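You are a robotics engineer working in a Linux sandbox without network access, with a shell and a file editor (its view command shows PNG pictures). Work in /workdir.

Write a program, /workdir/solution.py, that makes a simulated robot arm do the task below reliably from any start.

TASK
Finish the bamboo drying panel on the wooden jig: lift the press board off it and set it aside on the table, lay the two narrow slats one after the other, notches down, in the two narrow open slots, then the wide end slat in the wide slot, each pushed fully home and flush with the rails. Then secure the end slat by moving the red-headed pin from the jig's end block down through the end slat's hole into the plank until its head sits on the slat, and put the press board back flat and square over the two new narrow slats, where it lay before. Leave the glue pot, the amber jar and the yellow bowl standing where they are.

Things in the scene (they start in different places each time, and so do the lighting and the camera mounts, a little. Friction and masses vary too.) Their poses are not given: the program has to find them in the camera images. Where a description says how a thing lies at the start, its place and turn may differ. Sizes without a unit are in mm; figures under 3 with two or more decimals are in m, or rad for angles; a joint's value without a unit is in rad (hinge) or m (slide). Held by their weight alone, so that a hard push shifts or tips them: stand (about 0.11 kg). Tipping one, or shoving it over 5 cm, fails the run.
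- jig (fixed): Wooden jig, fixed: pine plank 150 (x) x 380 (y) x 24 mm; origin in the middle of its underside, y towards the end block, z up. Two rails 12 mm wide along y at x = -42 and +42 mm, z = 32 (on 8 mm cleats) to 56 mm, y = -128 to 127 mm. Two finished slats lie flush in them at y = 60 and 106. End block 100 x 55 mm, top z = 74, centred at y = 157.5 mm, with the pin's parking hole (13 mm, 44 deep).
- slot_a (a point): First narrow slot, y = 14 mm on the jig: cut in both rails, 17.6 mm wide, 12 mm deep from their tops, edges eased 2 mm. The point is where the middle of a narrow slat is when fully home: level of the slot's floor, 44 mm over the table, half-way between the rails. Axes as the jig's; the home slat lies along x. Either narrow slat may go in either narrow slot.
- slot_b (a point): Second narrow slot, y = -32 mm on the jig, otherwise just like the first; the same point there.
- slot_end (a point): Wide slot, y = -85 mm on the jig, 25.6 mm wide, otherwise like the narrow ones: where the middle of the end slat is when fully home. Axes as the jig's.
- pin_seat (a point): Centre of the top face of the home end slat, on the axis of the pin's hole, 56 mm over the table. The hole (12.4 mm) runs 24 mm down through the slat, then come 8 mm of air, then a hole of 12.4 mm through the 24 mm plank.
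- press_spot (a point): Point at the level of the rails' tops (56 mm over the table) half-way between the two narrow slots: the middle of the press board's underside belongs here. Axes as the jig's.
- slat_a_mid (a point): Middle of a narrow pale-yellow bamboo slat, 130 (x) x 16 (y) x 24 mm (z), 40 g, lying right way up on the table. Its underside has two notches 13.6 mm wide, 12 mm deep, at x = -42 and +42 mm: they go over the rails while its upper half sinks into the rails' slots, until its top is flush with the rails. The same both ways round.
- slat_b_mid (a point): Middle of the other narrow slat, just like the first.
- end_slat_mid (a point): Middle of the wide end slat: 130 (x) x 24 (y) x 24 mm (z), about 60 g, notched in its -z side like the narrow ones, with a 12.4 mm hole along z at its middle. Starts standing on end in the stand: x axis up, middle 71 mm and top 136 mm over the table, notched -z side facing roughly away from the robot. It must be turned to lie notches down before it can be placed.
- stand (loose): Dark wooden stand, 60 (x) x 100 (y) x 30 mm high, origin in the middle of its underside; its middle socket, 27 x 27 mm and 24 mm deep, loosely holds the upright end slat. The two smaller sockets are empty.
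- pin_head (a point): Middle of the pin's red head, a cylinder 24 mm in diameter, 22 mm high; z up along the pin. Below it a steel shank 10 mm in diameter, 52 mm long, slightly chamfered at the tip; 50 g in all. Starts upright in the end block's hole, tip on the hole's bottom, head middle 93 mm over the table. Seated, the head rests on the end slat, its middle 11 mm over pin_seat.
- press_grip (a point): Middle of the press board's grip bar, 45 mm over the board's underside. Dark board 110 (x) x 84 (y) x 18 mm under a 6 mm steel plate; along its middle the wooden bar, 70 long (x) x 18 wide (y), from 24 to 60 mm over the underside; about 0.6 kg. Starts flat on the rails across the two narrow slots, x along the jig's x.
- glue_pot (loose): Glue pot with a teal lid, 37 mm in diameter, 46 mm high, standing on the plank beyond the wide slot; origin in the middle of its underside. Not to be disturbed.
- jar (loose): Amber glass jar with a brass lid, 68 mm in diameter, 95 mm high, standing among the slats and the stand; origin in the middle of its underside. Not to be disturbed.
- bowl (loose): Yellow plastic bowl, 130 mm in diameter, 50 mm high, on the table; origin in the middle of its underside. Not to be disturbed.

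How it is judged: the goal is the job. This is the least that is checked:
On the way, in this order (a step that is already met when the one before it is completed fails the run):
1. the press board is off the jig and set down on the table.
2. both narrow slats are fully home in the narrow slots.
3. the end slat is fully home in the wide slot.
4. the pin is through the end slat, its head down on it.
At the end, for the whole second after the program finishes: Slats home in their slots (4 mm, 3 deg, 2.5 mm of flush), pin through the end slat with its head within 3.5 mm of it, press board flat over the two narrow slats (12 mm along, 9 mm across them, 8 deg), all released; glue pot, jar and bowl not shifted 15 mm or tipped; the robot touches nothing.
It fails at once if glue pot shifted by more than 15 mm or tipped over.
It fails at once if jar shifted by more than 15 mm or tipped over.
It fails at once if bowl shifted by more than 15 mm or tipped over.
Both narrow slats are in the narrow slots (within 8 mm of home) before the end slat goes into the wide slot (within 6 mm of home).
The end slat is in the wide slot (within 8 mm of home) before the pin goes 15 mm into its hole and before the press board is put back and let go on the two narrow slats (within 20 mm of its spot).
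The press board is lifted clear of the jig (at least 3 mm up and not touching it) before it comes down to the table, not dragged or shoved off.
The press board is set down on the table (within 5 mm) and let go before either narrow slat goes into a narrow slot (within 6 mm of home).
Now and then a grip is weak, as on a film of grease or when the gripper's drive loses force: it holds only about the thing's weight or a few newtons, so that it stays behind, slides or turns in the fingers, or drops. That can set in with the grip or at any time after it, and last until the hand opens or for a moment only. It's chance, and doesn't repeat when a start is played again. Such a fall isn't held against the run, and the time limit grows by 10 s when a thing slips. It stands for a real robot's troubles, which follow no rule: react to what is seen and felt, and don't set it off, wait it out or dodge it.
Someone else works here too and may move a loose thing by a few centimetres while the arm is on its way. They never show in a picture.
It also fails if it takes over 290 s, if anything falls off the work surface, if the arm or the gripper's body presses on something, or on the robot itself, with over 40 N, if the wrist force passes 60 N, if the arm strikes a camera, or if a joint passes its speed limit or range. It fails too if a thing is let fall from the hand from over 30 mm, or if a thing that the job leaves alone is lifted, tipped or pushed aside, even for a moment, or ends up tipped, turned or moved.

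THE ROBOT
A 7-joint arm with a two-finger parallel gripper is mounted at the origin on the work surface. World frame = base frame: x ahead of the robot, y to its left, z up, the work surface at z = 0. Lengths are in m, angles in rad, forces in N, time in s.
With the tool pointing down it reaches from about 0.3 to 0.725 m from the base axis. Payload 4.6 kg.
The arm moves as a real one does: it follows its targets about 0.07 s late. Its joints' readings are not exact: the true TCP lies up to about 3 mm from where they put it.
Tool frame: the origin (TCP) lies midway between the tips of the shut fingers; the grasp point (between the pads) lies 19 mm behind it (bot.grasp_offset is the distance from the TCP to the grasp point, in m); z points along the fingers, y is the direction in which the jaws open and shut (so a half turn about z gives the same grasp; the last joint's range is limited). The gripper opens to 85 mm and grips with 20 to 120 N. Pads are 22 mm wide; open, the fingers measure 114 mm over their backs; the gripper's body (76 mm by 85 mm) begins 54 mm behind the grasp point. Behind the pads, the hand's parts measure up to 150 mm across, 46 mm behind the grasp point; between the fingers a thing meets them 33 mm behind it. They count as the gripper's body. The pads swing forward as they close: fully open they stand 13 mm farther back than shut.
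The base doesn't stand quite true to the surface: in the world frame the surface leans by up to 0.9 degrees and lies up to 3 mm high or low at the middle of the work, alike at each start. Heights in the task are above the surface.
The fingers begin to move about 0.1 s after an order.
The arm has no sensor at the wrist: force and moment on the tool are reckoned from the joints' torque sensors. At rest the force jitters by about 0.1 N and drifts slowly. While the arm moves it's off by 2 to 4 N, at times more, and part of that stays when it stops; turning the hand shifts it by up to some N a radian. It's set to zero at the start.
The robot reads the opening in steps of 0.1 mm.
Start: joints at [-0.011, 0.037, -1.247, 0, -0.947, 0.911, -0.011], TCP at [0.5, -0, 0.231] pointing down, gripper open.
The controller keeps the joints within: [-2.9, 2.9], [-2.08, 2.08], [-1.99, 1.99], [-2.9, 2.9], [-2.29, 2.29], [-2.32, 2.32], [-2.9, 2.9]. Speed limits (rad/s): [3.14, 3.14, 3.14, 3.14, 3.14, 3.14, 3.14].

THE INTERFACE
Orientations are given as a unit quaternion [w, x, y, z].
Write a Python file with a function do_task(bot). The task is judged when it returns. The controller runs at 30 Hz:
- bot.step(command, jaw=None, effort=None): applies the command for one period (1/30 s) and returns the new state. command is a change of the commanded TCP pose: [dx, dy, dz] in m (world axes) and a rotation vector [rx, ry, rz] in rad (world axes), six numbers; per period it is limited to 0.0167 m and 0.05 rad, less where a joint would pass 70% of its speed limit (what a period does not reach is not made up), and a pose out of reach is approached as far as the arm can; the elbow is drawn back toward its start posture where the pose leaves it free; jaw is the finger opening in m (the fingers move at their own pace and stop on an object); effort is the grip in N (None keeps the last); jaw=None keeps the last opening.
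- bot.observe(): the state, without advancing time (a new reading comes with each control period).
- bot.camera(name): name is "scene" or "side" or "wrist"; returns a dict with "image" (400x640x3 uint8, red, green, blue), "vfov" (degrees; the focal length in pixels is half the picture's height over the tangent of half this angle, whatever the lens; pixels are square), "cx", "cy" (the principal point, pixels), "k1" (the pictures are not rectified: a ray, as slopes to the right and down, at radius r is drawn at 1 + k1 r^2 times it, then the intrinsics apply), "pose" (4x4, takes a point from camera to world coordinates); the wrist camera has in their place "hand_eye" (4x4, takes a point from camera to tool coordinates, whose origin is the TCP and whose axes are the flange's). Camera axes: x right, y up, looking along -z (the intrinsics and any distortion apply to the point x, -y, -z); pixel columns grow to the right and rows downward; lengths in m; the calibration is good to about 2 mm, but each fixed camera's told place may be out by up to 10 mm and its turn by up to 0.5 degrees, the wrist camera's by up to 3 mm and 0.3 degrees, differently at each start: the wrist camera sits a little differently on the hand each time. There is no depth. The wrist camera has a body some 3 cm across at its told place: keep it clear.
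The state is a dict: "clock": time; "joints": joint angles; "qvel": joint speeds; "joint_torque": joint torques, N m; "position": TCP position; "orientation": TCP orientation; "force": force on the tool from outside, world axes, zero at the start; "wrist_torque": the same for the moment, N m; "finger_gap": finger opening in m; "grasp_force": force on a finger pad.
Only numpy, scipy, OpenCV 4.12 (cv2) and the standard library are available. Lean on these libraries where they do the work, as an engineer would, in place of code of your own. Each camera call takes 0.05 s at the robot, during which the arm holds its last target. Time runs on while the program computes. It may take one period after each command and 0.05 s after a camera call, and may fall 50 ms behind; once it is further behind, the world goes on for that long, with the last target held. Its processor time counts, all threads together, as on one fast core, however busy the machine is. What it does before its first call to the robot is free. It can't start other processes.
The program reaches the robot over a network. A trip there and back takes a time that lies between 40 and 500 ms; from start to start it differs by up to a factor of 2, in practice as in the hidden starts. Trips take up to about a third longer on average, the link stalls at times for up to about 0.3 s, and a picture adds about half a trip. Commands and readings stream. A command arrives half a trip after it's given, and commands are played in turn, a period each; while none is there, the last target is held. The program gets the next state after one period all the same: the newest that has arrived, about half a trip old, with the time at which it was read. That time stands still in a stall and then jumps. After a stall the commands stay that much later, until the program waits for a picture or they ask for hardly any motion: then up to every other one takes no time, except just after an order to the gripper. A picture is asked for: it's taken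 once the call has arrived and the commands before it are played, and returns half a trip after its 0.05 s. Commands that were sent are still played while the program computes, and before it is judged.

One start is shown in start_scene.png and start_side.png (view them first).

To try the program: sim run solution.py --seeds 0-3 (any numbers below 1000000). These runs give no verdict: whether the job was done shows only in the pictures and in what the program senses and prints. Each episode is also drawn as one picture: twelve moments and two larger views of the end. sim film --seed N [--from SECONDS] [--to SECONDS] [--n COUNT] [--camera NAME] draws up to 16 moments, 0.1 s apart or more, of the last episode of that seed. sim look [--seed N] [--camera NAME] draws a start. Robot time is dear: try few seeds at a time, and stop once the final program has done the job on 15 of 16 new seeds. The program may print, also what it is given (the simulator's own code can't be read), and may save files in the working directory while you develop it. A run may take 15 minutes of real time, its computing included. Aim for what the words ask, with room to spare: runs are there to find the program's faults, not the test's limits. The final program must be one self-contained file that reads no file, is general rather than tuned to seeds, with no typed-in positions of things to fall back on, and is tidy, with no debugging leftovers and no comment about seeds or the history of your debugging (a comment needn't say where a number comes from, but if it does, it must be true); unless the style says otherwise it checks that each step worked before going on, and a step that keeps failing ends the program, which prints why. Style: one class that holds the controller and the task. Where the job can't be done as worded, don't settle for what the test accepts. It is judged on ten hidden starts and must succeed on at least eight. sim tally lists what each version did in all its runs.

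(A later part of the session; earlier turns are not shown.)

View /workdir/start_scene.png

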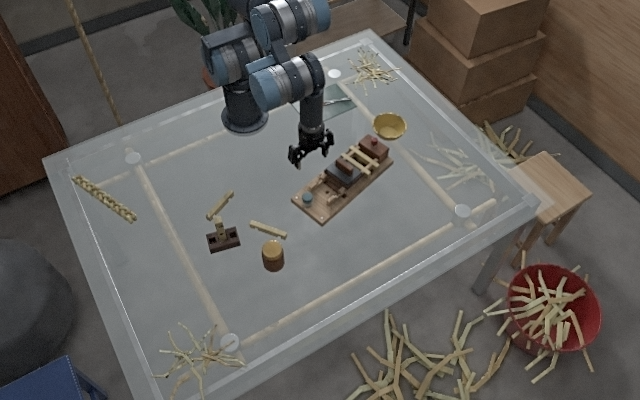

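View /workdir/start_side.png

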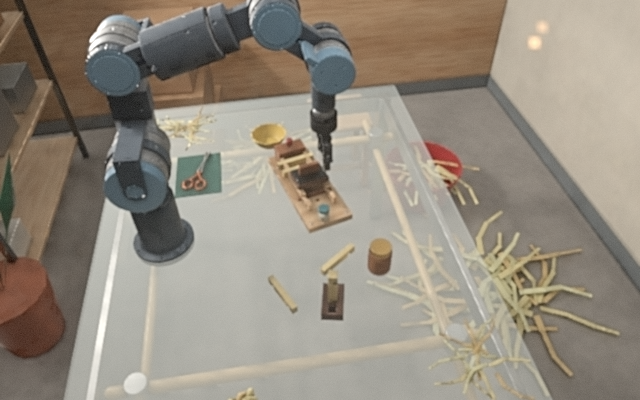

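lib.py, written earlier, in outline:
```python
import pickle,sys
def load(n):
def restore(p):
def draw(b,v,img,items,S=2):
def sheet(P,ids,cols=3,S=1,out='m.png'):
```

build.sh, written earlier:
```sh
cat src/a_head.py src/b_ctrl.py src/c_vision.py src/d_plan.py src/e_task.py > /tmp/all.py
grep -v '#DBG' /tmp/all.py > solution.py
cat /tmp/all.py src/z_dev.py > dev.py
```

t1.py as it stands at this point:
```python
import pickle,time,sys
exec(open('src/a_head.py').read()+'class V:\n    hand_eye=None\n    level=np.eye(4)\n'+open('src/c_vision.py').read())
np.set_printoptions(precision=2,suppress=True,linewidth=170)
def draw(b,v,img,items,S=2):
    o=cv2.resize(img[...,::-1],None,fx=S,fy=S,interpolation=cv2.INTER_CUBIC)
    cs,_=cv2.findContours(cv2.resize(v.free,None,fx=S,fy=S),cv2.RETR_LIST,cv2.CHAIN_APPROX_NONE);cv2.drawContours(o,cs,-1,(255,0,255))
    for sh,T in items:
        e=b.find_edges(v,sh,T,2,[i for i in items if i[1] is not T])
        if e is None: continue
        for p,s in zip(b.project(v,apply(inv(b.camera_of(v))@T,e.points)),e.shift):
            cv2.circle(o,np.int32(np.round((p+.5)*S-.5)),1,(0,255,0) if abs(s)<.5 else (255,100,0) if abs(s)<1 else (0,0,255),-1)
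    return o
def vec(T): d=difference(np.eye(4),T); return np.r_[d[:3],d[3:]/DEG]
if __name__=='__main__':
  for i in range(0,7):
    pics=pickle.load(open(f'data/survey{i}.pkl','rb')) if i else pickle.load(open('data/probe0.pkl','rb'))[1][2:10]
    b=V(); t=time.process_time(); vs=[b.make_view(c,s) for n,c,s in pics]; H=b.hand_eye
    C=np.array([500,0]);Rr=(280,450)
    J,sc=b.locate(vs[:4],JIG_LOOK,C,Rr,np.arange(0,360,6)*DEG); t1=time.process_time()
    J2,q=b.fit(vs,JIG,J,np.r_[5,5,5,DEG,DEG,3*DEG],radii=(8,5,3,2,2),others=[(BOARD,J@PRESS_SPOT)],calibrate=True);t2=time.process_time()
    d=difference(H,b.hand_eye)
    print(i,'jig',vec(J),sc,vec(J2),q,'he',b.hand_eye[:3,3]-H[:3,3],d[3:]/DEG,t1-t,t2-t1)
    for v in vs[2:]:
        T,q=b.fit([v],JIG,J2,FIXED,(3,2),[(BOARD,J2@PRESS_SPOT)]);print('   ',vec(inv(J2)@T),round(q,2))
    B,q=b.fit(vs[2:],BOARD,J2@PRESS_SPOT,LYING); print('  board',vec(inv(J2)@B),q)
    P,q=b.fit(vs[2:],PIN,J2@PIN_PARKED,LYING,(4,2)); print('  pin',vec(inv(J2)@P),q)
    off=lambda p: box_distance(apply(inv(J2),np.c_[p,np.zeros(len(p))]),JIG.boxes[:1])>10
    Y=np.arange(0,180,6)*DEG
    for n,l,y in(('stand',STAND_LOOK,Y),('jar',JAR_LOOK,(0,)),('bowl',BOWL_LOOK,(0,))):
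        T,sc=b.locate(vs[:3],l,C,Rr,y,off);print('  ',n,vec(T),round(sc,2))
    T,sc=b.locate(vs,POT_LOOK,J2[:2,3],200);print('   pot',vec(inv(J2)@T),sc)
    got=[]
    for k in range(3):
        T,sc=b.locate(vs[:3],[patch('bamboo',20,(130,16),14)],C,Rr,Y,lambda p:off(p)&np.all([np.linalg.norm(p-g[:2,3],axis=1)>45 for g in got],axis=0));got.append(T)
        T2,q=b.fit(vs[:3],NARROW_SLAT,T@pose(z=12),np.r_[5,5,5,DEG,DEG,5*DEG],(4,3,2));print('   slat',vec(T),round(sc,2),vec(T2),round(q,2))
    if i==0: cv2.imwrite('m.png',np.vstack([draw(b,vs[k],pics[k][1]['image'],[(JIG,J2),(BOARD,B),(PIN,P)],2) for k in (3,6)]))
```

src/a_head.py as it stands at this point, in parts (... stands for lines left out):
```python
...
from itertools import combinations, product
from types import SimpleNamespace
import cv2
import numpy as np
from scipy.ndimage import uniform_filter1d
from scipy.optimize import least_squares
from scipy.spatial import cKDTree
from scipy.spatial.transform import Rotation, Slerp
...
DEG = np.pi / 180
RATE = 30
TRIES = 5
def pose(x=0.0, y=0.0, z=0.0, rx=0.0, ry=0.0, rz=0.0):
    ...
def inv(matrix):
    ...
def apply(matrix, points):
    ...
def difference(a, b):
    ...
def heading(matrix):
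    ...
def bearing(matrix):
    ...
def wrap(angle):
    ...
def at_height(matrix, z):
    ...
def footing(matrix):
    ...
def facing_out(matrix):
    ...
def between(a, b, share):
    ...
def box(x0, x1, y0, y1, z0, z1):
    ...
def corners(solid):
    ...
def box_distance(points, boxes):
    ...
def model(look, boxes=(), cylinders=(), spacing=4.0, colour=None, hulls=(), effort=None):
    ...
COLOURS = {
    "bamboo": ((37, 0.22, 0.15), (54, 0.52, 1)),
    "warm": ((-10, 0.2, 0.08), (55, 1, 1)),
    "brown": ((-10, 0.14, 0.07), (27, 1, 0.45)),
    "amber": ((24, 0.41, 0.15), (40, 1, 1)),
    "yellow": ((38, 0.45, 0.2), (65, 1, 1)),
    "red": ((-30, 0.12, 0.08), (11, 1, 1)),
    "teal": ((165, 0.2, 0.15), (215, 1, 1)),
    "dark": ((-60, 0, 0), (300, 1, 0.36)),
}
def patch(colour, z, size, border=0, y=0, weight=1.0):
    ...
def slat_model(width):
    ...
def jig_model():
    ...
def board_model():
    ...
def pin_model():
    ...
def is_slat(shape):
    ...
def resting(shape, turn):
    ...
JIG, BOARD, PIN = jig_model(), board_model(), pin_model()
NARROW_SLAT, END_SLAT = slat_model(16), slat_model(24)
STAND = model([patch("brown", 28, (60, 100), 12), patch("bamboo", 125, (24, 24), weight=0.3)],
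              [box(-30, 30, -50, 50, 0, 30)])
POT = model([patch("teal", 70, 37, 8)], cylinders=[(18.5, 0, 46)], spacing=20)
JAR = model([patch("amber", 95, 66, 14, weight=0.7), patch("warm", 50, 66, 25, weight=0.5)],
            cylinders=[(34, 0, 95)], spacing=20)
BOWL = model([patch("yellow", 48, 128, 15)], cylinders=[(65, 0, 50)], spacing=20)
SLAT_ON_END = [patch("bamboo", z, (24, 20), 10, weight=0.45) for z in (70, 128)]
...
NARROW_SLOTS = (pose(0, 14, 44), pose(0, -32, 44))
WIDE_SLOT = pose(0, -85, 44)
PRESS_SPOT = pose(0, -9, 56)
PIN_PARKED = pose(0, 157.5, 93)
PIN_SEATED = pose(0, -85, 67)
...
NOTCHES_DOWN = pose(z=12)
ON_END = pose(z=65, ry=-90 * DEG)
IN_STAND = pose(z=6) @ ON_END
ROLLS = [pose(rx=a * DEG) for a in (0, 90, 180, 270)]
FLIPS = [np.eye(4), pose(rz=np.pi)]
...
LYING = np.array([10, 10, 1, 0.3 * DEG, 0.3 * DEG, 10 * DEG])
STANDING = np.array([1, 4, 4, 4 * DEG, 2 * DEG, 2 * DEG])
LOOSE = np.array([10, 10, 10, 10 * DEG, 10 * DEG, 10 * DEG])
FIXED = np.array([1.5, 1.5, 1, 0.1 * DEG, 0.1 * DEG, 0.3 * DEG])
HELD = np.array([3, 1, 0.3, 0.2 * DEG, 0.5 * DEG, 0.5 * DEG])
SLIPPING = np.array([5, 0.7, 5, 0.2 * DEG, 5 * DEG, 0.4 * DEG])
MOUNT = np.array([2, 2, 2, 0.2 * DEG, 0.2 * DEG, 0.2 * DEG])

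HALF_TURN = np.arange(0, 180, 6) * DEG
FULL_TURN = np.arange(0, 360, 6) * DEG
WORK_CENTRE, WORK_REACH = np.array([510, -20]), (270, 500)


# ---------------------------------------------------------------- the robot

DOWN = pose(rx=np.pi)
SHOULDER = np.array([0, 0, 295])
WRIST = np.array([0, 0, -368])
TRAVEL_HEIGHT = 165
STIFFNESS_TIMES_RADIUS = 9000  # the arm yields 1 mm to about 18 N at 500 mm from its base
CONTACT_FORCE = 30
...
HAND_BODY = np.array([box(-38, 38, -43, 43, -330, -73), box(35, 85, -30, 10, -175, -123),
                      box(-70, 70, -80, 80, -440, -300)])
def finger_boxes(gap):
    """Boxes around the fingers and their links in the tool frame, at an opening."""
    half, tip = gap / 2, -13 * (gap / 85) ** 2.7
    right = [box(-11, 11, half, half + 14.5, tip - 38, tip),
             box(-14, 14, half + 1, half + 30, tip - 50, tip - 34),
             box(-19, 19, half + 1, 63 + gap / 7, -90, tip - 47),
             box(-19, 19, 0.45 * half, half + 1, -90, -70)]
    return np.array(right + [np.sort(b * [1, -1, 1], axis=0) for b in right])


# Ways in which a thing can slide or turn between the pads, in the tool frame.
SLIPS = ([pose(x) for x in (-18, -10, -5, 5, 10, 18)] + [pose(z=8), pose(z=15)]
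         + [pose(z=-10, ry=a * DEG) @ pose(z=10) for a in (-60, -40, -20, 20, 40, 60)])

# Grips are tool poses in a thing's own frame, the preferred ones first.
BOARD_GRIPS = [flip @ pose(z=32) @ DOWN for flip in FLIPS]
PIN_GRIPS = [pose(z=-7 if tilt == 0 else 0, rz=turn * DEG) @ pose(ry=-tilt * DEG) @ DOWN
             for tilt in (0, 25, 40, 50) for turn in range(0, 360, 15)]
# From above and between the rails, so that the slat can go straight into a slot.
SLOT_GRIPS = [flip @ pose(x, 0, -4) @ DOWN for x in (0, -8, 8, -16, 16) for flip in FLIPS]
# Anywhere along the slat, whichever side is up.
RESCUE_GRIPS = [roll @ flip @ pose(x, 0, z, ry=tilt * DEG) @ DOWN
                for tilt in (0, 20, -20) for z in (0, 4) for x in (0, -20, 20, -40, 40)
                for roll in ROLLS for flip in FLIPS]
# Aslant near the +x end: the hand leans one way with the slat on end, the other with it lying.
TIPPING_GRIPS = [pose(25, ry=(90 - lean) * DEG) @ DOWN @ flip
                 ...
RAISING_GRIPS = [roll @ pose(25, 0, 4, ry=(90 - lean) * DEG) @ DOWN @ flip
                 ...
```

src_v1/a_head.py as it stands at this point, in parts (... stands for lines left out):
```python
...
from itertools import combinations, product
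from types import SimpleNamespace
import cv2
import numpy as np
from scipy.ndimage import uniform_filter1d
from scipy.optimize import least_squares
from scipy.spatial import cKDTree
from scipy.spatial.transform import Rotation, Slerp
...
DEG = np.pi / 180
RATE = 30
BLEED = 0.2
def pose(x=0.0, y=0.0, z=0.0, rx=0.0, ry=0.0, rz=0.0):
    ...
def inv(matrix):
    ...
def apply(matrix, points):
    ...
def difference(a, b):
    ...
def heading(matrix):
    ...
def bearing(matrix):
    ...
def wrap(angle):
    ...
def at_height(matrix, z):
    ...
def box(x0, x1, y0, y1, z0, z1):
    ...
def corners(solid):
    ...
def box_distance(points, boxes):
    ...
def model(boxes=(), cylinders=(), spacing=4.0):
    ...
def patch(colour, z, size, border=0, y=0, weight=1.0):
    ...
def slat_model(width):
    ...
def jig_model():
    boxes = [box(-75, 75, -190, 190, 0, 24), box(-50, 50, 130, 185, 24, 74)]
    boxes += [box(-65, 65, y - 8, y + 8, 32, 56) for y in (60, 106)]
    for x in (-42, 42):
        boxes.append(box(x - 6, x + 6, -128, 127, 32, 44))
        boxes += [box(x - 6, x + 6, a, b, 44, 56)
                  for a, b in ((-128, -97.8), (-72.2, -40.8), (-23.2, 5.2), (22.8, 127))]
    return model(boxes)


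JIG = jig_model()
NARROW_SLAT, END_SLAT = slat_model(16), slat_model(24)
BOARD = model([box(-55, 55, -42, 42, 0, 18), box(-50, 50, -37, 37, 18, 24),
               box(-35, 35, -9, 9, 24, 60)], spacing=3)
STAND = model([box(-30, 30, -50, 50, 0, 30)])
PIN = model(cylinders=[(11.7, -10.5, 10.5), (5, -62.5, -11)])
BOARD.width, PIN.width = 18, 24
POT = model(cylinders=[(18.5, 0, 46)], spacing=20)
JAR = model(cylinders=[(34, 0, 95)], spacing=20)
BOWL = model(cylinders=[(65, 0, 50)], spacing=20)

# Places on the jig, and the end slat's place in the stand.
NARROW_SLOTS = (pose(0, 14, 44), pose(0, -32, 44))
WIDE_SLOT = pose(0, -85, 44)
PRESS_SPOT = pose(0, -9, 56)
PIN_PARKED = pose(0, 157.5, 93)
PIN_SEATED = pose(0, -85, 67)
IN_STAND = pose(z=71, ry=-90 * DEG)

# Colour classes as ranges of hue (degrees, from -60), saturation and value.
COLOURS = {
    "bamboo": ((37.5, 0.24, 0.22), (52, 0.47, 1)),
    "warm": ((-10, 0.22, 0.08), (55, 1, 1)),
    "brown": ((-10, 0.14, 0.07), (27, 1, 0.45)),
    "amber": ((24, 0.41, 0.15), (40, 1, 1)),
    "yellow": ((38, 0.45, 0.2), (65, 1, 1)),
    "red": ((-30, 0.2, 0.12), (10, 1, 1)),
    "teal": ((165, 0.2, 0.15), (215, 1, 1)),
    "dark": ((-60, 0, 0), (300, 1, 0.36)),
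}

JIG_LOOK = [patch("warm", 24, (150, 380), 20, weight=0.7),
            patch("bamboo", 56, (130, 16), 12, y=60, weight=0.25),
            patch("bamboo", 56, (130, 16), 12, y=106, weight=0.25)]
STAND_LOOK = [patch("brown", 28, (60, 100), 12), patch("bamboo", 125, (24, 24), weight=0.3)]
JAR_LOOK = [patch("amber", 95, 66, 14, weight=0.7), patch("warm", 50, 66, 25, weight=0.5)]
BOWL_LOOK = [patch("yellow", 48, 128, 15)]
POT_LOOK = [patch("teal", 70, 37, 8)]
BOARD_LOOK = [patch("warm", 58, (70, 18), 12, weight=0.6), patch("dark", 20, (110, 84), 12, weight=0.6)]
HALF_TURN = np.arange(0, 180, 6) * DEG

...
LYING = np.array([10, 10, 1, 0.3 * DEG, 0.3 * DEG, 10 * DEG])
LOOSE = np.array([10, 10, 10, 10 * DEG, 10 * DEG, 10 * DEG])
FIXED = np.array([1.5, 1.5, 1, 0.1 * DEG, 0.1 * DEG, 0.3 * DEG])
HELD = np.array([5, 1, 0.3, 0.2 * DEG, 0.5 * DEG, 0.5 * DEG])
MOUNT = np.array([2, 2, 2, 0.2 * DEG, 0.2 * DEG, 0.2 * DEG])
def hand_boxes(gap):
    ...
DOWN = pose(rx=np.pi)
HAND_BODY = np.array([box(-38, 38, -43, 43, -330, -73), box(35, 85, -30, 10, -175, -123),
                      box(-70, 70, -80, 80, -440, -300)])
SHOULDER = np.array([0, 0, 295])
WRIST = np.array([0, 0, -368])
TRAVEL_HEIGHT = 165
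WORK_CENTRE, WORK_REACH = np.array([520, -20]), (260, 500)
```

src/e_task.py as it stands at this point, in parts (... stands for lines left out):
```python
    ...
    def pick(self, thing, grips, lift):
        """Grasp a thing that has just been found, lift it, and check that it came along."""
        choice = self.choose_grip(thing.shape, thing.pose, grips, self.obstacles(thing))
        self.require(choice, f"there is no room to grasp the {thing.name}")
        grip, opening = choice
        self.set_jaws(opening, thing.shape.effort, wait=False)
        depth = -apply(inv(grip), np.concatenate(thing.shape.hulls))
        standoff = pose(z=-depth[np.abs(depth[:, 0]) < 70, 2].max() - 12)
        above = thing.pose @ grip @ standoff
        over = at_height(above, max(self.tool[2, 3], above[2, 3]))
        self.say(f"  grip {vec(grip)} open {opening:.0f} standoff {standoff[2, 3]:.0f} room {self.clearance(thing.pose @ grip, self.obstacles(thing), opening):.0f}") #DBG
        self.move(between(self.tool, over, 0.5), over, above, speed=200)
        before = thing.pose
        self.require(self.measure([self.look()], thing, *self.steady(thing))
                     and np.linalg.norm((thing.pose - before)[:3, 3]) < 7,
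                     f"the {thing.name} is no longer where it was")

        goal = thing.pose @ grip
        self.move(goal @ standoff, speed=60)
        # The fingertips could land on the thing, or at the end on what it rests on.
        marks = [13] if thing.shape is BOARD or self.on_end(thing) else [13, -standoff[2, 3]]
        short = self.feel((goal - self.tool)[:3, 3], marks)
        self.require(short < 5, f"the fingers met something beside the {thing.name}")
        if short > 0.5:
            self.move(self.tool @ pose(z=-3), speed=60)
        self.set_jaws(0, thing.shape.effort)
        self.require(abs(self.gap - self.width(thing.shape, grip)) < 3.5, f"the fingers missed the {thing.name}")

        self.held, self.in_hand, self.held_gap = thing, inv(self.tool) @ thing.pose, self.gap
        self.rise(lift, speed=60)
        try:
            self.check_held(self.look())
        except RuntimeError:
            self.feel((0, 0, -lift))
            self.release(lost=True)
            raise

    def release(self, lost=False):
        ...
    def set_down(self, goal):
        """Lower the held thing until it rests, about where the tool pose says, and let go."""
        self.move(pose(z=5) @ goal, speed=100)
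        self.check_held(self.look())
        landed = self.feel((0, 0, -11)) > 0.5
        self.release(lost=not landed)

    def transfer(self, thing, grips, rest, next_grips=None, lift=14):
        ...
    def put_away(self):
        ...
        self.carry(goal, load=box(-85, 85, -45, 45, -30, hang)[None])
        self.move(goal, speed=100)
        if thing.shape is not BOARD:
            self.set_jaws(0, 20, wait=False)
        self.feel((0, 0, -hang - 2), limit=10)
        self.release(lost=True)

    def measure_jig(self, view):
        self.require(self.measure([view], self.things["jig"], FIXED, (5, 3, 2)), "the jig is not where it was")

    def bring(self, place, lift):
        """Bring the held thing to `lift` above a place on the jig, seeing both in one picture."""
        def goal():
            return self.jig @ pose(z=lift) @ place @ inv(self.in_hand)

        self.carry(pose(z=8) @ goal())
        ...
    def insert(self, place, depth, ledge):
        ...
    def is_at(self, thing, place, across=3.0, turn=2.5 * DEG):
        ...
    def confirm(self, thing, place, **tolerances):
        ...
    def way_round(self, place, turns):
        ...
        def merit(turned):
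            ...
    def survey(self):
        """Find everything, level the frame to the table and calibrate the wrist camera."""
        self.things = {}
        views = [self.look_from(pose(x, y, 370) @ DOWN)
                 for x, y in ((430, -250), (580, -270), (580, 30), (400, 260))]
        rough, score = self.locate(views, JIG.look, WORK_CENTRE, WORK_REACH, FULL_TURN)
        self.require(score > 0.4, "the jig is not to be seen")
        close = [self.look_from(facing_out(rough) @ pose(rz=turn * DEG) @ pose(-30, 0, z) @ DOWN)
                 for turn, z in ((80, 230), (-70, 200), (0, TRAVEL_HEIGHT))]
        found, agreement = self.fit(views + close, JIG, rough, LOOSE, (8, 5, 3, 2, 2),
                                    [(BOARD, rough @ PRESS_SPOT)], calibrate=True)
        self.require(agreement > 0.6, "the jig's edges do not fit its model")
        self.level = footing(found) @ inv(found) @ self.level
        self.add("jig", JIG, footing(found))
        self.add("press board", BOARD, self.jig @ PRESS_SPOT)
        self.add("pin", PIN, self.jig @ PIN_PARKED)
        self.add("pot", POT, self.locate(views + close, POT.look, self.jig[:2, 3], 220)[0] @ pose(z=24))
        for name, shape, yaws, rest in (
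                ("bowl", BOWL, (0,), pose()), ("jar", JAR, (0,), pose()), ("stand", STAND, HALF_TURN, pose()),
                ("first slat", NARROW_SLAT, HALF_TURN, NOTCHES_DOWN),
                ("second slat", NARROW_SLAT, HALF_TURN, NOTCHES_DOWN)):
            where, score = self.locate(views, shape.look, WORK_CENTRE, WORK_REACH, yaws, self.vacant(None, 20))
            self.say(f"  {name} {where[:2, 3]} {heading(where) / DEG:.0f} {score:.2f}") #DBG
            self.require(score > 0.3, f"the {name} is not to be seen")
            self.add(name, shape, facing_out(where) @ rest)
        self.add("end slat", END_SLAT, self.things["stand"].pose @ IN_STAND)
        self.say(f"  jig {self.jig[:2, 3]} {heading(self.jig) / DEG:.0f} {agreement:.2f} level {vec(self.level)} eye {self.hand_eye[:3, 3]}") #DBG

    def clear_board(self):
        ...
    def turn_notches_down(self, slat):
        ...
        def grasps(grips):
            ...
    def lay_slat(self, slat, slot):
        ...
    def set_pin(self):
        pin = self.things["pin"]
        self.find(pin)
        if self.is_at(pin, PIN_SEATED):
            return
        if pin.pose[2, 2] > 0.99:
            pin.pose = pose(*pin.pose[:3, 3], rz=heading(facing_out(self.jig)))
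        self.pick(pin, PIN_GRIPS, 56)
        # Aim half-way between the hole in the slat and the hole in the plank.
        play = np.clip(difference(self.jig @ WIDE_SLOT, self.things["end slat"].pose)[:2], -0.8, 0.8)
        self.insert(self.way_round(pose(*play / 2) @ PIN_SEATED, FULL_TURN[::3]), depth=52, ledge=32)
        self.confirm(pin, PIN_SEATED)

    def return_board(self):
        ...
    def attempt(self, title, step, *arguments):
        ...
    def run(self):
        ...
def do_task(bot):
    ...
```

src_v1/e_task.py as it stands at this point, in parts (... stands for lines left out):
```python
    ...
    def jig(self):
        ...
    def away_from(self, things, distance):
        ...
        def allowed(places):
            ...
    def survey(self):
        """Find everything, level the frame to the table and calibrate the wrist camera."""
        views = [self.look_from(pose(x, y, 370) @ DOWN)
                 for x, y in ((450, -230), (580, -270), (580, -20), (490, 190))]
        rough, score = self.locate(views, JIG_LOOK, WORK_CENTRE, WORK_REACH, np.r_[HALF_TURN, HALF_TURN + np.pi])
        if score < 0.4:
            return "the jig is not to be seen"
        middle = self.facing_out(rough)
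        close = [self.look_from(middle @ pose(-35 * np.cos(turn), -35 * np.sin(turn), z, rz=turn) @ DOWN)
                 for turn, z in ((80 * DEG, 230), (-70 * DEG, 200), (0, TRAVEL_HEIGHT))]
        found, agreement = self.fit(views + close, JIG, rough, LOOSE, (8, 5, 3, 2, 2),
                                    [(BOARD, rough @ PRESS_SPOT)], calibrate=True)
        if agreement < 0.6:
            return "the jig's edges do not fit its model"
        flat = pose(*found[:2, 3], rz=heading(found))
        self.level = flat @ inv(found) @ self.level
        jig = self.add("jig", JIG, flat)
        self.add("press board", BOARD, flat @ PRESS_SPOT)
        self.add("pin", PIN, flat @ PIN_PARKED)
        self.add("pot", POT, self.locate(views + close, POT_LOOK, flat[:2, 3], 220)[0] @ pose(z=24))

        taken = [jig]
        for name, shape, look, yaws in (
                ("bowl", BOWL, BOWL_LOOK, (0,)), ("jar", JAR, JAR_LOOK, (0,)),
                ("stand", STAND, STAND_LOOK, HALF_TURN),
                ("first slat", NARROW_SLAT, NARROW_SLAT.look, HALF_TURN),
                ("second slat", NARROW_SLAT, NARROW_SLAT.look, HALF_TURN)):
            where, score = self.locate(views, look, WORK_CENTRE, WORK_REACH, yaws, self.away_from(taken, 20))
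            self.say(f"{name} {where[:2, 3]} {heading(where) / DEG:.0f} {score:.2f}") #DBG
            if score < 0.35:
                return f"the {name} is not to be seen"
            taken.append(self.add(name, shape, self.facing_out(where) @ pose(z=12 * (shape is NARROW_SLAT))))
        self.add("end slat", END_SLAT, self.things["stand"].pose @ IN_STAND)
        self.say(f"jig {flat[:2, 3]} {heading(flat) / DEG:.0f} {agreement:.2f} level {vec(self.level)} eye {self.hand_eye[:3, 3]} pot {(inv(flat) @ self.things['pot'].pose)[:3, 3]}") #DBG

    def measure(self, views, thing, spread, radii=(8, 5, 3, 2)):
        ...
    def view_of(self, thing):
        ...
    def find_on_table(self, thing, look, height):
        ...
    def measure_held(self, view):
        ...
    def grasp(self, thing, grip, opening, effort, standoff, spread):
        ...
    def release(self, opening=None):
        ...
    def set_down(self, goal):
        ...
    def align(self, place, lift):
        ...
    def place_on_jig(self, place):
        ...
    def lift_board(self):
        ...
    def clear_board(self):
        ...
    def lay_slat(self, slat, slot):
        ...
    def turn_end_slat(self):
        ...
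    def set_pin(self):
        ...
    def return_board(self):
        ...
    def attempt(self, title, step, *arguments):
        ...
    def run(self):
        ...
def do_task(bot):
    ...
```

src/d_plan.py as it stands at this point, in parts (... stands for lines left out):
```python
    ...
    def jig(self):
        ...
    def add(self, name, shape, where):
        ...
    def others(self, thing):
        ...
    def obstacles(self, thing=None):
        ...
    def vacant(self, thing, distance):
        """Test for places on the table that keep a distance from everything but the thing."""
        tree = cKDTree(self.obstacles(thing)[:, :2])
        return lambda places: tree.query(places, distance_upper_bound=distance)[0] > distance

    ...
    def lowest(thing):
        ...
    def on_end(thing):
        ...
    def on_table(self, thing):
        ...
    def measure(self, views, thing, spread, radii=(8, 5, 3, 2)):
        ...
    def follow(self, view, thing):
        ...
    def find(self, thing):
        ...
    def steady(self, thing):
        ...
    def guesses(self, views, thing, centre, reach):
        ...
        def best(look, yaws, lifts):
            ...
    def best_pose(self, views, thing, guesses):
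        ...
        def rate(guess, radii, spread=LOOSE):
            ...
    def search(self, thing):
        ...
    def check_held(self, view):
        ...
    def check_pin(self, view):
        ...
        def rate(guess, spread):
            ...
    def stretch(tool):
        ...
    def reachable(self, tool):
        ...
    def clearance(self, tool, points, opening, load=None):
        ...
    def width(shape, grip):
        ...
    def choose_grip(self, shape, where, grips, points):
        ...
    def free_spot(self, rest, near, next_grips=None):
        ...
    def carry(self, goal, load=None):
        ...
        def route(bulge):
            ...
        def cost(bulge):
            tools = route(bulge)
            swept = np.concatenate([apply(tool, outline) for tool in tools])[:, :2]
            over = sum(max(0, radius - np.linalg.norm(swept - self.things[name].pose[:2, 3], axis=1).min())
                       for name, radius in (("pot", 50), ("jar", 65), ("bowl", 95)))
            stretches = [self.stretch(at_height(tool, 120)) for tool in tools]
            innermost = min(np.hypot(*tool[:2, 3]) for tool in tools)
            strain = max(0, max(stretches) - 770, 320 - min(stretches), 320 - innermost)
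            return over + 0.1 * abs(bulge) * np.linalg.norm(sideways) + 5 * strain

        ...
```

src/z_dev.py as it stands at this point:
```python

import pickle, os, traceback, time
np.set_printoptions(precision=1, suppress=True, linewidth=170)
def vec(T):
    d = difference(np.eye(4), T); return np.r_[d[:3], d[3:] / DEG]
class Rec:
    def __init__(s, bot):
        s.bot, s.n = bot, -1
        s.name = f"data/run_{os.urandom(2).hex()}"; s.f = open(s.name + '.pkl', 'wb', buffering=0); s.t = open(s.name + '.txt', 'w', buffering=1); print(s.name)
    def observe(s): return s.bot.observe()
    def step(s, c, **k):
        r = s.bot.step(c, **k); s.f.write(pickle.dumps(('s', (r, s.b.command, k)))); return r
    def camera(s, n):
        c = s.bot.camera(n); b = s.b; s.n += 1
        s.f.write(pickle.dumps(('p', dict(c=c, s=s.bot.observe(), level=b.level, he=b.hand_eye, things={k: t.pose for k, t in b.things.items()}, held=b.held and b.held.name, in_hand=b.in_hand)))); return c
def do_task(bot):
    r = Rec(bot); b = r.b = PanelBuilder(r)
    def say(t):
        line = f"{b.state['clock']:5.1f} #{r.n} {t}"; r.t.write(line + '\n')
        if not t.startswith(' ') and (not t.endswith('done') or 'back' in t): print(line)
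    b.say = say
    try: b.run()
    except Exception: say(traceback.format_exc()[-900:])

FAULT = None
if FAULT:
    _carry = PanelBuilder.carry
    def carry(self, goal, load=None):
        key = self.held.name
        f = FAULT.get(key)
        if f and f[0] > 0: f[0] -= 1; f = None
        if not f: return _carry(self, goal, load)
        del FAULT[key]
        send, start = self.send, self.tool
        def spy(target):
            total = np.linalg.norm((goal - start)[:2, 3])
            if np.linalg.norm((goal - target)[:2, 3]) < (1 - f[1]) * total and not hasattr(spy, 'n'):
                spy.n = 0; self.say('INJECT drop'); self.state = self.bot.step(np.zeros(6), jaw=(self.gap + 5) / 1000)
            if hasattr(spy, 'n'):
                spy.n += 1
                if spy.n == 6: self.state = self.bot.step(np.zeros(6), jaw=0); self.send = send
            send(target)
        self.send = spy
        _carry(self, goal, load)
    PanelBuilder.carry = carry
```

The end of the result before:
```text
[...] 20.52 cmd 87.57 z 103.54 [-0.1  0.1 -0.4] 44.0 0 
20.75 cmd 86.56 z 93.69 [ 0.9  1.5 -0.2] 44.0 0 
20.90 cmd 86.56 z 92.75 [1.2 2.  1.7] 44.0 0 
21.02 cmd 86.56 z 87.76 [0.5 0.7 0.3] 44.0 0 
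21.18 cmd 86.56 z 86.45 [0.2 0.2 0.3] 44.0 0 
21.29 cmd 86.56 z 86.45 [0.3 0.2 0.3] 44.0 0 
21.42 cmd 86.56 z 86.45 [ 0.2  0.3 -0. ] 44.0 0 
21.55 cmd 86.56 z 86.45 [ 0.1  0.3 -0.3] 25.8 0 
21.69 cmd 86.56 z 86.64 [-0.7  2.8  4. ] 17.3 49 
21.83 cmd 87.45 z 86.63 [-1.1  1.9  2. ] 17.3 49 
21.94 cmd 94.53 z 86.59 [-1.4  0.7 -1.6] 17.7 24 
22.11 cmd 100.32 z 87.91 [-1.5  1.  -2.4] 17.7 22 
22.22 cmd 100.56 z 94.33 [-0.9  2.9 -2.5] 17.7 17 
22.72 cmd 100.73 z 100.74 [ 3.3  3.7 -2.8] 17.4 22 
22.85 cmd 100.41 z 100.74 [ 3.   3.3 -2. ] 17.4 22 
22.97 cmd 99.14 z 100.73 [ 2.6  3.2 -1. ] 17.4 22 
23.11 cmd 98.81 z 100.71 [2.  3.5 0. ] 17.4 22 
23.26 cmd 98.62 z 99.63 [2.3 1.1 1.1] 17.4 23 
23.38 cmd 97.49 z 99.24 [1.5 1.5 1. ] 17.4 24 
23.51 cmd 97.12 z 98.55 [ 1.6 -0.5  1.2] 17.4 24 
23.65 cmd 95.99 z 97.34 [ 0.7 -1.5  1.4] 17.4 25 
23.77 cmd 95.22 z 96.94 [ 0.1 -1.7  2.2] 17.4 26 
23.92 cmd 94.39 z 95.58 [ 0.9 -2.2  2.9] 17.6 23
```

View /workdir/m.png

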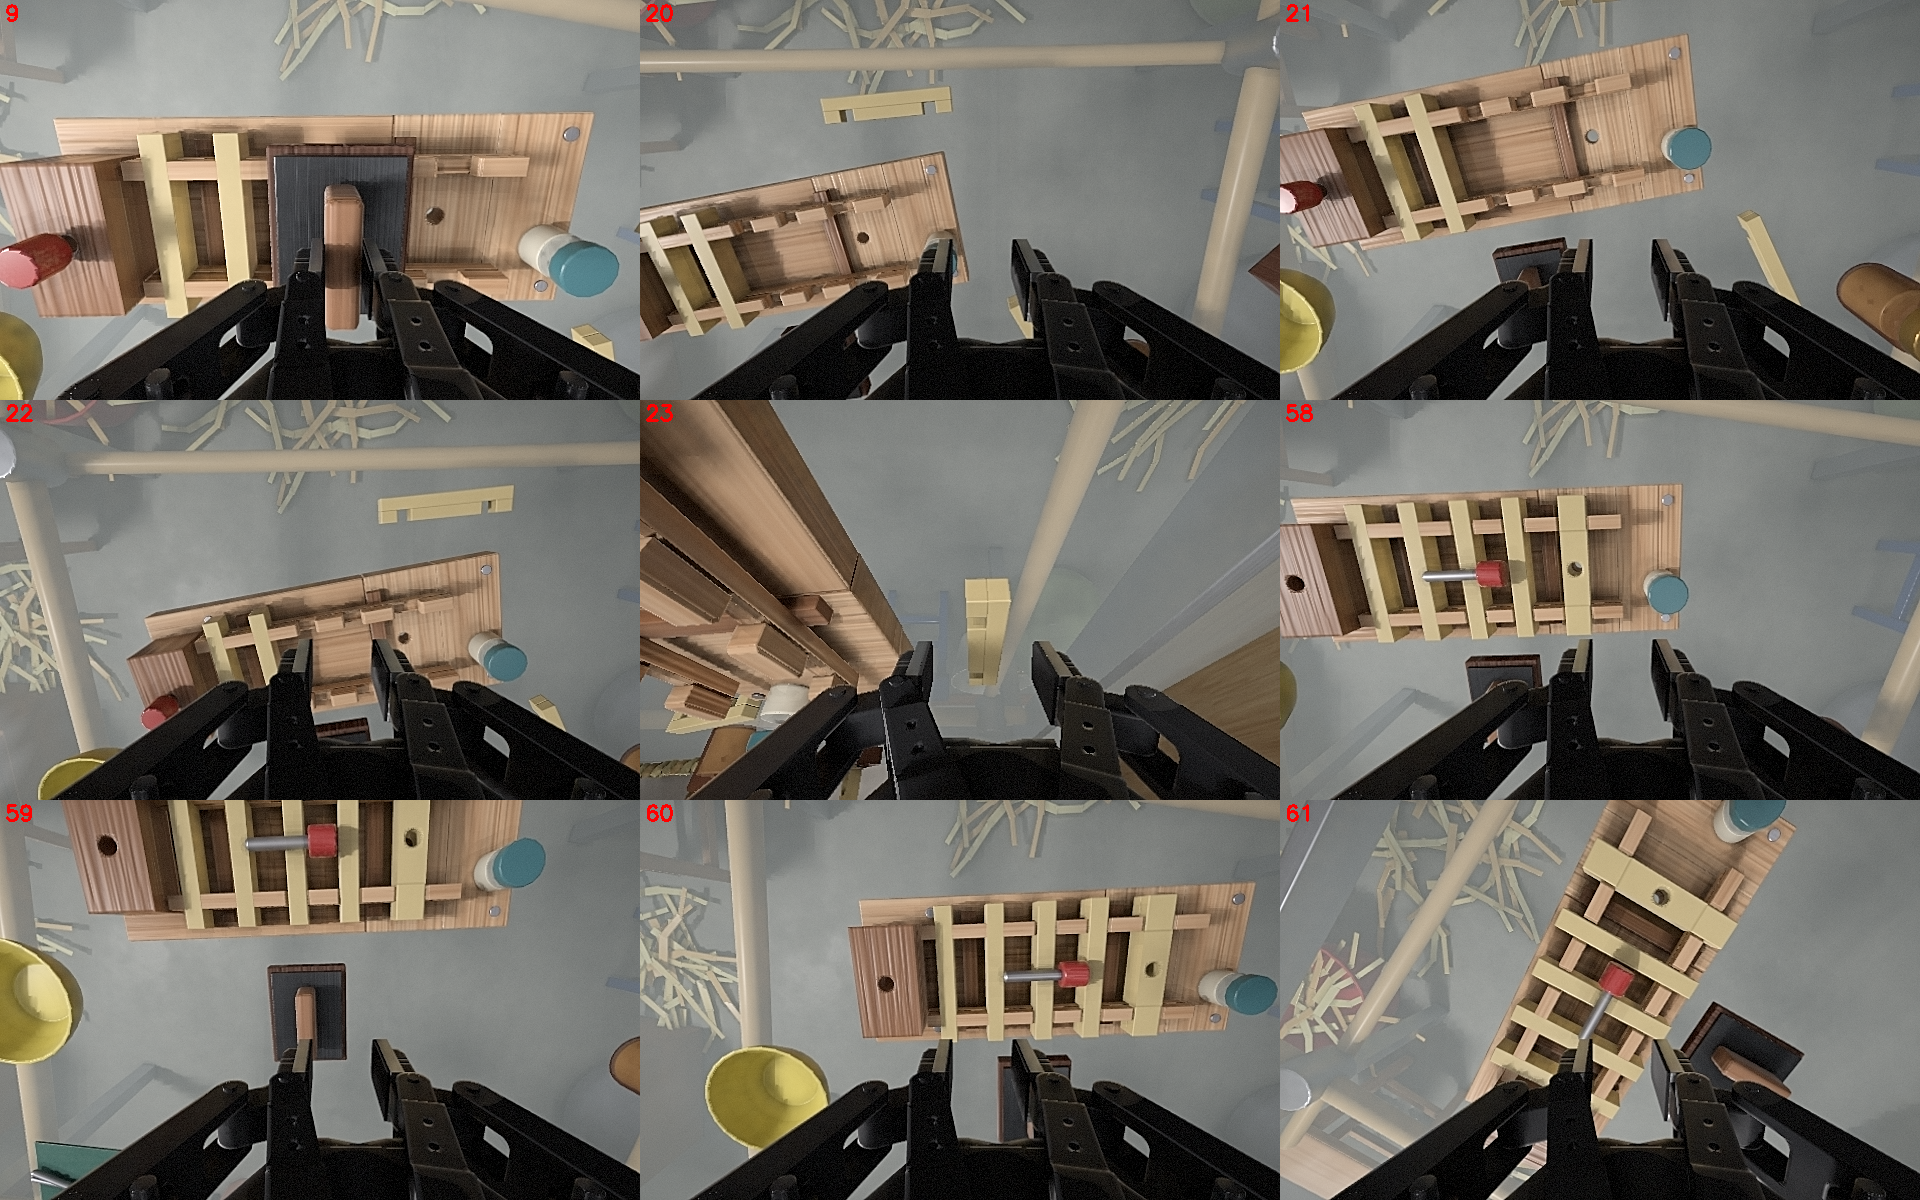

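```bash
cd /workdir; head -7 data/run_7aea.txt; grep -h 'follow stand' data/*.txt; cat > t7.py <<'E'
from lib import *
L,P=load('7aea');b,v=restore(P[61]);pin=b.things['pin'];pts=b.obstacles(pin)
print(vec(inv(b.jig)@pin.pose))
for g in PIN_GRIPS:
    t=pin.pose@g
    if abs(t[2,1])<.45 and t[2,2]<-.5: print(b.reachable(t),round(heading(t)/DEG),round(bearing(t)/DEG),round(b.stretch(t)),round(np.arccos(-t[2,2])/DEG),t[2,1].round(2),[round(b.clearance(t,pts,o),1) for o in (50,38)])
ims=[]
for i in range(4):
    b,_=restore(P[45]);v=b.make_view(P[i]['c'],P[i]['s']);o=P[i]['c']['image'][...,::-1].copy();o[b.mask(v,'brown')>0]=(255,0,0);ims.append(o)
cv2.imwrite('m.png',np.vstack([np.hstack(ims[:2]),np.hstack(ims[2:])]))
E
python3 t7.py
```

View /workdir/m.png

```text
 15.3 #6   bowl [386. 372.] 0 0.87
 15.3 #6   jar [ 398. -312.] 0 0.84
 15.3 #6   stand [ 522. -482.] 145 0.66
 15.3 #6   first slat [ 582. -236.] 81 0.87
 15.3 #6   second slat [ 432. -192.] 29 0.79
 15.3 #6   jig [563.6  95. ] 10 0.89 level [ 0.   0.  -5.   0.3 -0.6 -0. ] eye [  68.5  -10.4 -142.4]
 15.3 #6 survey the table: done
 95.2 #26   follow stand 0.94 [0. 0.]
 91.5 #26   follow stand 0.84 [0. 0.]
 92.5 #26   follow stand 0.95 [0. 0.]
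141.4 #44   follow stand 0.89 [ -8. -14.]
 79.9 #26   follow stand 0.92 [0. 2.]
[  0.4 -11.3  61.   66.8  59.9 -70.4]
False -74 9 640 58 -0.08 [np.float64(0.0), np.float64(0.0)]
False -52 9 606 59 -0.33 [np.float64(0.0), np.float64(0.0)]
False -99 9 676 58 0.18 [np.float64(0.0), np.float64(0.0)]
True -77 9 607 43 -0.08 [np.float64(1.1), np.float64(1.1)]
True -63 9 553 45 -0.33 [np.float64(0.0), np.float64(0.0)]
False -106 9 719 48 0.43 [np.float64(0.0), np.float64(0.0)]
False -93 9 664 43 0.18 [np.float64(0.0), np.float64(0.0)]
True -78 9 589 33 -0.08 [np.float64(2.2), np.float64(2.2)]
True -68 9 521 37 -0.33 [np.float64(0.0), np.float64(0.0)]
False -100 9 723 40 0.43 [np.float64(0.0), np.float64(0.0)]
False -90 9 658 34 0.18 [np.float64(0.0), np.float64(0.0)]
```

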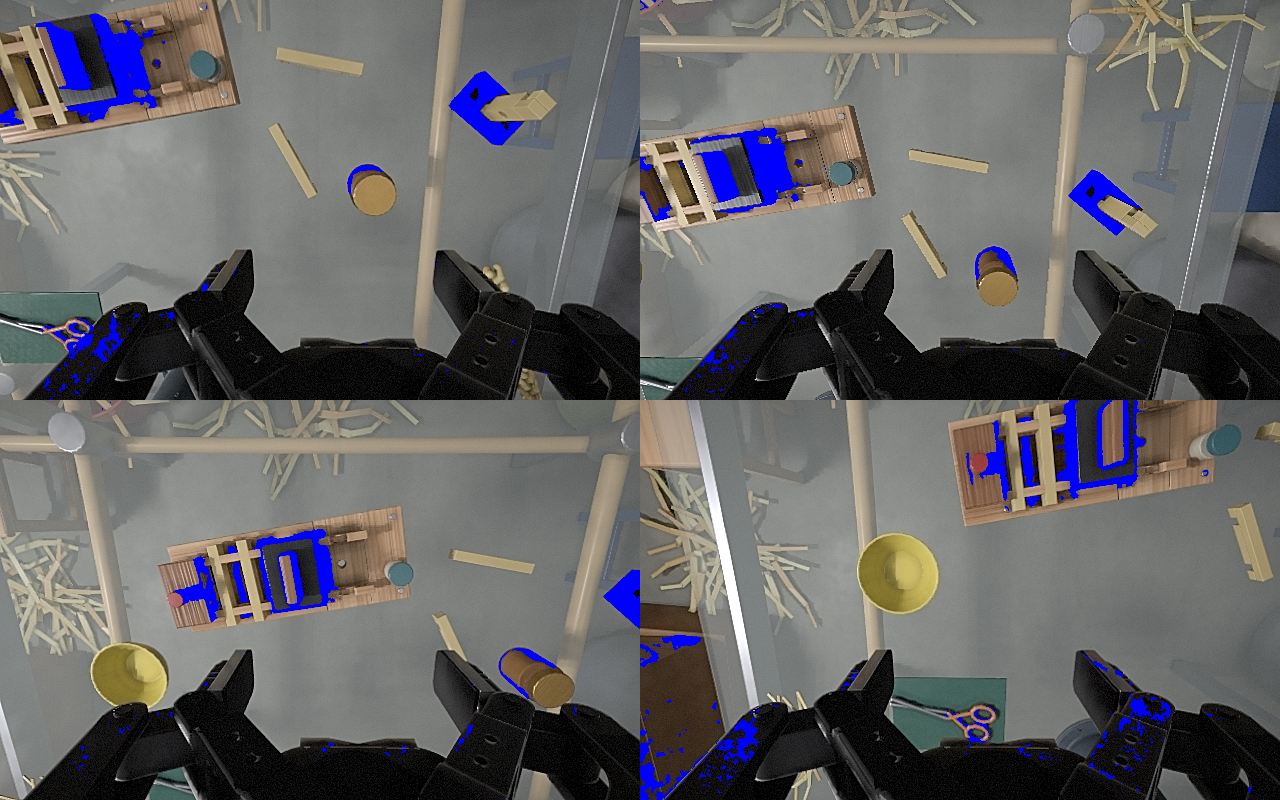

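```bash
cd /workdir; python3 - <<'E'
s=open('src/a_head.py').read()
i=s.index("PIN_GRIPS =");j=s.index("# From above and between")
s=s[:i]+'''# Along the pin if it stands, aslant if it lies: the hand then leans the other way to set it.
PIN_GRIPS = [pose(z=-7, rz=turn * DEG) @ DOWN for turn in (0, 180, 45, -45, 90, -90, 135, -135)]
PIN_GRIPS += [pose(z=z, ry=-lean * DEG) @ DOWN @ flip
              for flip in FLIPS for lean in (20, 32, 42, 50) for z in (-2, -6, 2)]
'''+s[j:]
s=s.replace('patch("bamboo", 125, (24, 24), weight=0.3)','patch("bamboo", 130, (24, 24), 10, weight=0.5)')
s=s.replace("np.array([510, -20]), (270, 500)","np.array([510, -50]), (270, 530)")
open('src/a_head.py','w').write(s)
s=open('src/e_task.py').read()
s=s.replace('''        if pin.pose[2, 2] > 0.99:
            pin.pose = pose(*pin.pose[:3, 3], rz=heading(facing_out(self.jig)))
''','''        # The pin is round: give it the turn that its grips expect.
        if pin.pose[2, 2] > 0.99:
            pin.pose = pose(*pin.pose[:3, 3], rz=heading(facing_out(self.jig)))
        else:
            pin.pose = pin.pose @ pose(rz=np.arctan2(-pin.pose[2, 1], -pin.pose[2, 0]))
''')
s=s.replace('''    def measure_jig(self, view):
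        self.require(self.measure([view], self.things["jig"], FIXED, (5, 3, 2)), "the jig is not where it was")
''','''    def measure_jig(self, view):
        """Take up the arm's own error here: the jig is fixed, but seems to shift with the arm's pose."""
        self.measure([view], self.things["jig"], FIXED, (5, 3, 2))
''')
s=s.replace('''            self.check_held(self.look())
        except RuntimeError:''','''            self.check_held(self.look())
            self.require(self.state["grasp_force"] > 0.6 * thing.shape.effort, f"the grip on the {thing.name} is weak")
        except RuntimeError:''')
s=s.replace("((430, -250), (580, -270),","((430, -280), (570, -310),")
s=s.replace('''        self.add("end slat"''','''        self.measure(views, self.things["stand"], LYING, (12, 8, 5, 3, 2))
        self.add("end slat"''')
open('src/e_task.py','w').write(s)
s=open('src/d_plan.py').read()
s=s.replace('''            innermost = min(np.hypot(*tool[:2, 3]) for tool in tools)
            strain = max(0, max(stretches) - 770, 320 - min(stretches), 320 - innermost)
''','''            radii = [np.hypot(*tool[:2, 3]) for tool in tools]
            strain = max(0, max(stretches) - 770, 320 - min(stretches), 320 - min(radii),
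                         max(radii) - max(radii[0], radii[-1], 660))
''')
s=s.replace('''        """Test for places on the table that keep a distance from everything but the thing."""''','''        """Test for places within reach that keep a distance from everything but the thing."""''')
s=s.replace("return lambda places: tree.query(places, distance_upper_bound=distance)[0] > distance","""return lambda places: ((tree.query(places, distance_upper_bound=distance)[0] > distance)
                               & (np.hypot(*places.T) < 780))""")
open('src/d_plan.py','w').write(s)
E
sh build.sh; cat > t8.py <<'E'
from lib import *
for n in '7aea 2c04 d412 320f 0045 3404 9e37 2fc4 4d8e'.split():
    L,P=load(n);b,_=restore(P[-1]);vs=[b.make_view(P[i]['c'],P[i]['s']) for i in range(4)];T=b.things['stand'].pose
    b.things={k:b.things[k] for k in('jig','jar','bowl')}
    w,sc=b.locate(vs,STAND.look,WORK_CENTRE,WORK_REACH,HALF_TURN,b.vacant(None,20));s=b.add('stand',STAND,facing_out(w));print(n,round(sc,2),(w-T)[:2,3],end='');b.measure(vs,s,LYING,(12,8,5,3,2));print((s.pose-T)[:2,3])
E
python3 t8.py
sed "s/^FAULT = None/FAULT = {'press board':[0,.5],'pin':[0,.55]}/" dev.py > f1.py; sed "s/^FAULT = None/FAULT = {'second slat':[0,.85],'end slat':[0,.5]}/" dev.py > f2.py; sim run f1.py --seeds 9,10 & sim run f2.py --seeds 11,12; wait
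```

```text
7aea 0.66 [ 0.6 -1.3]  measure stand 0.76 1.00 moved [ 0.1 -1.4  1.7  0.  -0.  -0.7] z 1.7
[-0.2 -2.4]
2c04 0.8 [ 0.7 -0. ]  measure stand 0.80 1.00 moved [-1.3 -0.5  1.5  0.1  0.  -1.2] z 1.5
[-0.3 -1. ]
d412 0.87 [ 0.8 -2.1]  measure stand 0.71 1.00 moved [-0.9  0.7  1.1 -0.   0.   0.2] z 1.1
[-0.1 -1.4]
320f 0.89 [-0.2 -1.1]  measure stand 0.89 1.00 moved [ 0.3 -0.2  2.2 -0.  -0.   0.2] z 2.2
[ 0.  -1.4]
0045 0.9 [ 0.3 -0.7]  measure stand 0.97 1.00 moved [-0.  -0.7  2.   0.  -0.  -0.2] z 2.0
[-0.  -1.4]
3404 0.87 [-1.  -1.2]  measure stand 0.78 1.00 moved [ 0.5 -0.1  0.8  0.1 -0.1 -0.2] z 0.8
[-0.5 -1.4]
9e37 0.83 [ 1.4 -1.8]  measure stand 0.82 1.00 moved [-1.4  0.9  2.2  0.   0.1 -0.4] z 2.2
[-0.2 -1.3]
2fc4 0.84 [-1.1 -2.1]  measure stand 0.93 1.00 moved [ 0.7  1.   2.1  0.  -0.   1. ] z 2.1
[-0.3 -1.1]
4d8e 0.8 [ 0.7 -1.3]  measure stand 0.83 1.00 moved [-0.7  0.   1.2  0.1 -0.  -0.4] z 1.2
[ 0.1 -0.9]
seed 11: ran (72.66 s, 2.75 s of it while the program computed)
  peaks (forces smoothed over 0.04 s; joint_speed as a share of its limit): {'wrist_N': 29.33, 'joint_speed': 0.5}
  printed:
    data/run_923c
     60.8 #21 INJECT drop
     61.4 #21 lay the second slat: the second slat left the fingers
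     62.1 #21 searching for the second slat
     65.7 #24 lay the second slat: there is no room to grasp the second slat
     68.3 #25 lay the second slat: there is no room to grasp the second slat
     69.8 #26 lay the second slat: there is no room to grasp the second slat
     71.3 #27 lay the second slat: there is no room to grasp the second slat
     71.3 #27 Traceback (most recent call last):
      File "/workdir/f2.py", line 1221, in do_task
        try: b.run()
             ~~~~~^^
      File "/workdir/f2.py", line 1189, in run
        self.attempt(f"lay the {name}", self.lay_slat, self.things[name], slot)
        ~~~~~~~~~~~~^^^^^^^^^^^^^^^^^^^^^^^^^^^^^^^^^^^^^^^^^^^^^^^^^^^^^^^^^^^
      File "/workdir/f2.py", line 1183, in attempt
        raise RuntimeError(f"could not {title} in {TRIES} tries, because {trouble}")
    RuntimeError: could not lay the second slat in 5 tries, because there is no room to grasp the second slat
seed 12: ran (132.05 s, 3.17 s of it while the program computed)
  peaks (forces smoothed over 0.04 s; joint_speed as a share of its limit): {'wrist_N': 24.25, 'joint_speed': 0.63}
  printed:
    data/run_22b1
     59.3 #21 INJECT drop
     59.9 #21 lay the second slat: the second slat left the fingers
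     60.6 #21 searching for the second slat
    122.9 #39 lay the end slat: there is no room to grasp the end slat
    125.9 #40 lay the end slat: there is no room to grasp the end slat
    127.5 #41 lay the end slat: there is no room to grasp the end slat
    129.1 #42 lay the end slat: there is no room to grasp the end slat
    130.6 #43 lay the end slat: there is no room to grasp the end slat
    130.6 #43 Traceback (most recent call last):
      File "/workdir/f2.py", line 1221, in do_task
        try: b.run()
             ~~~~~^^
      File "/workdir/f2.py", line 1189, in run
        self.attempt(f"lay the {name}", self.lay_slat, self.things[name], slot)
        ~~~~~~~~~~~~^^^^^^^^^^^^^^^^^^^^^^^^^^^^^^^^^^^^^^^^^^^^^^^^^^^^^^^^^^^
      File "/workdir/f2.py", line 1183, in attempt
        raise RuntimeError(f"could not {title} in {TRIES} tries, because {trouble}")
    RuntimeError: could not lay the end slat in 5 tries, because there is no room to grasp the end slat
seed 11 drawn, picture: /workdir/pics/film_23_11.png
seed 12 drawn, picture: /workdir/pics/film_23_12.png
2 run
seed 9: ran (240.47 s, 6.96 s of it while the program computed)
  peaks (forces smoothed over 0.04 s; joint_speed as a share of its limit): {'wrist_N': 29.64, 'joint_speed': 0.7}; upsets: ['slat_a was moved 22 mm at 48.3 s']
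  printed:
    data/run_fcd0
     23.7 #9 INJECT drop
     24.3 #9 set the press board aside: the press board left the fingers
     25.0 #9 searching for the press board
    141.7 #44 INJECT drop
    142.4 #44 set the pin: the pin left the fingers
    143.2 #44 searching for the pin
    159.6 #50 set the pin: the pin has slipped in the fingers
    191.0 #50 searching for the pin
    239.0 #66 put the press board back: done
seed 10: ran (216.72 s, 10.12 s of it while the program computed)
  peaks (forces smoothed over 0.04 s; joint_speed as a share of its limit): {'wrist_N': 25.93, 'joint_speed': 0.64}
  printed:
    data/run_4e9a
     23.5 #9 INJECT drop
     24.2 #9 set the press board aside: the press board left the fingers
     24.9 #9 searching for the press board
     56.2 #19 lay the first slat: the grip on the first slat is weak
     56.8 #19 searching for the first slat
     74.5 #24 lay the first slat: the first slat has slipped in the fingers
     75.1 #24 searching for the first slat
    112.5 #36 lay the second slat: the second slat has slipped in the fingers
    113.1 #36 searching for the second slat
    191.7 #59 INJECT drop
    192.3 #59 set the pin: the pin left the fingers
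    193.1 #59 searching for the pin
    204.1 #63 set the pin: the fingers missed the pin
    206.4 #64 searching for the pin
    210.2 #67 set the pin: there is no room to grasp the pin
    213.7 #68 set the pin: there is no room to grasp the pin
    215.3 #69 set the pin: there is no room to grasp the pin
    215.3 #69 Traceback (most recent call last):
      File "/workdir/f1.py", line 1221, in do_task
        try: b.run()
             ~~~~~^^
      File "/workdir/f1.py", line 1190, in run
        self.attempt("set the pin", self.set_pin)
        ~~~~~~~~~~~~^^^^^^^^^^^^^^^^^^^^^^^^^^^^^
      File "/workdir/f1.py", line 1183, in attempt
        raise RuntimeError(f"could not {title} in {TRIES} tries, because {trouble}")
    RuntimeError: could not set the pin in 5 tries, because there is no room to grasp the pin
seed 9 drawn, picture: /workdir/pics/film_25_9.png
seed 10 drawn, picture: /workdir/pics/film_25_10.png
2 run
```

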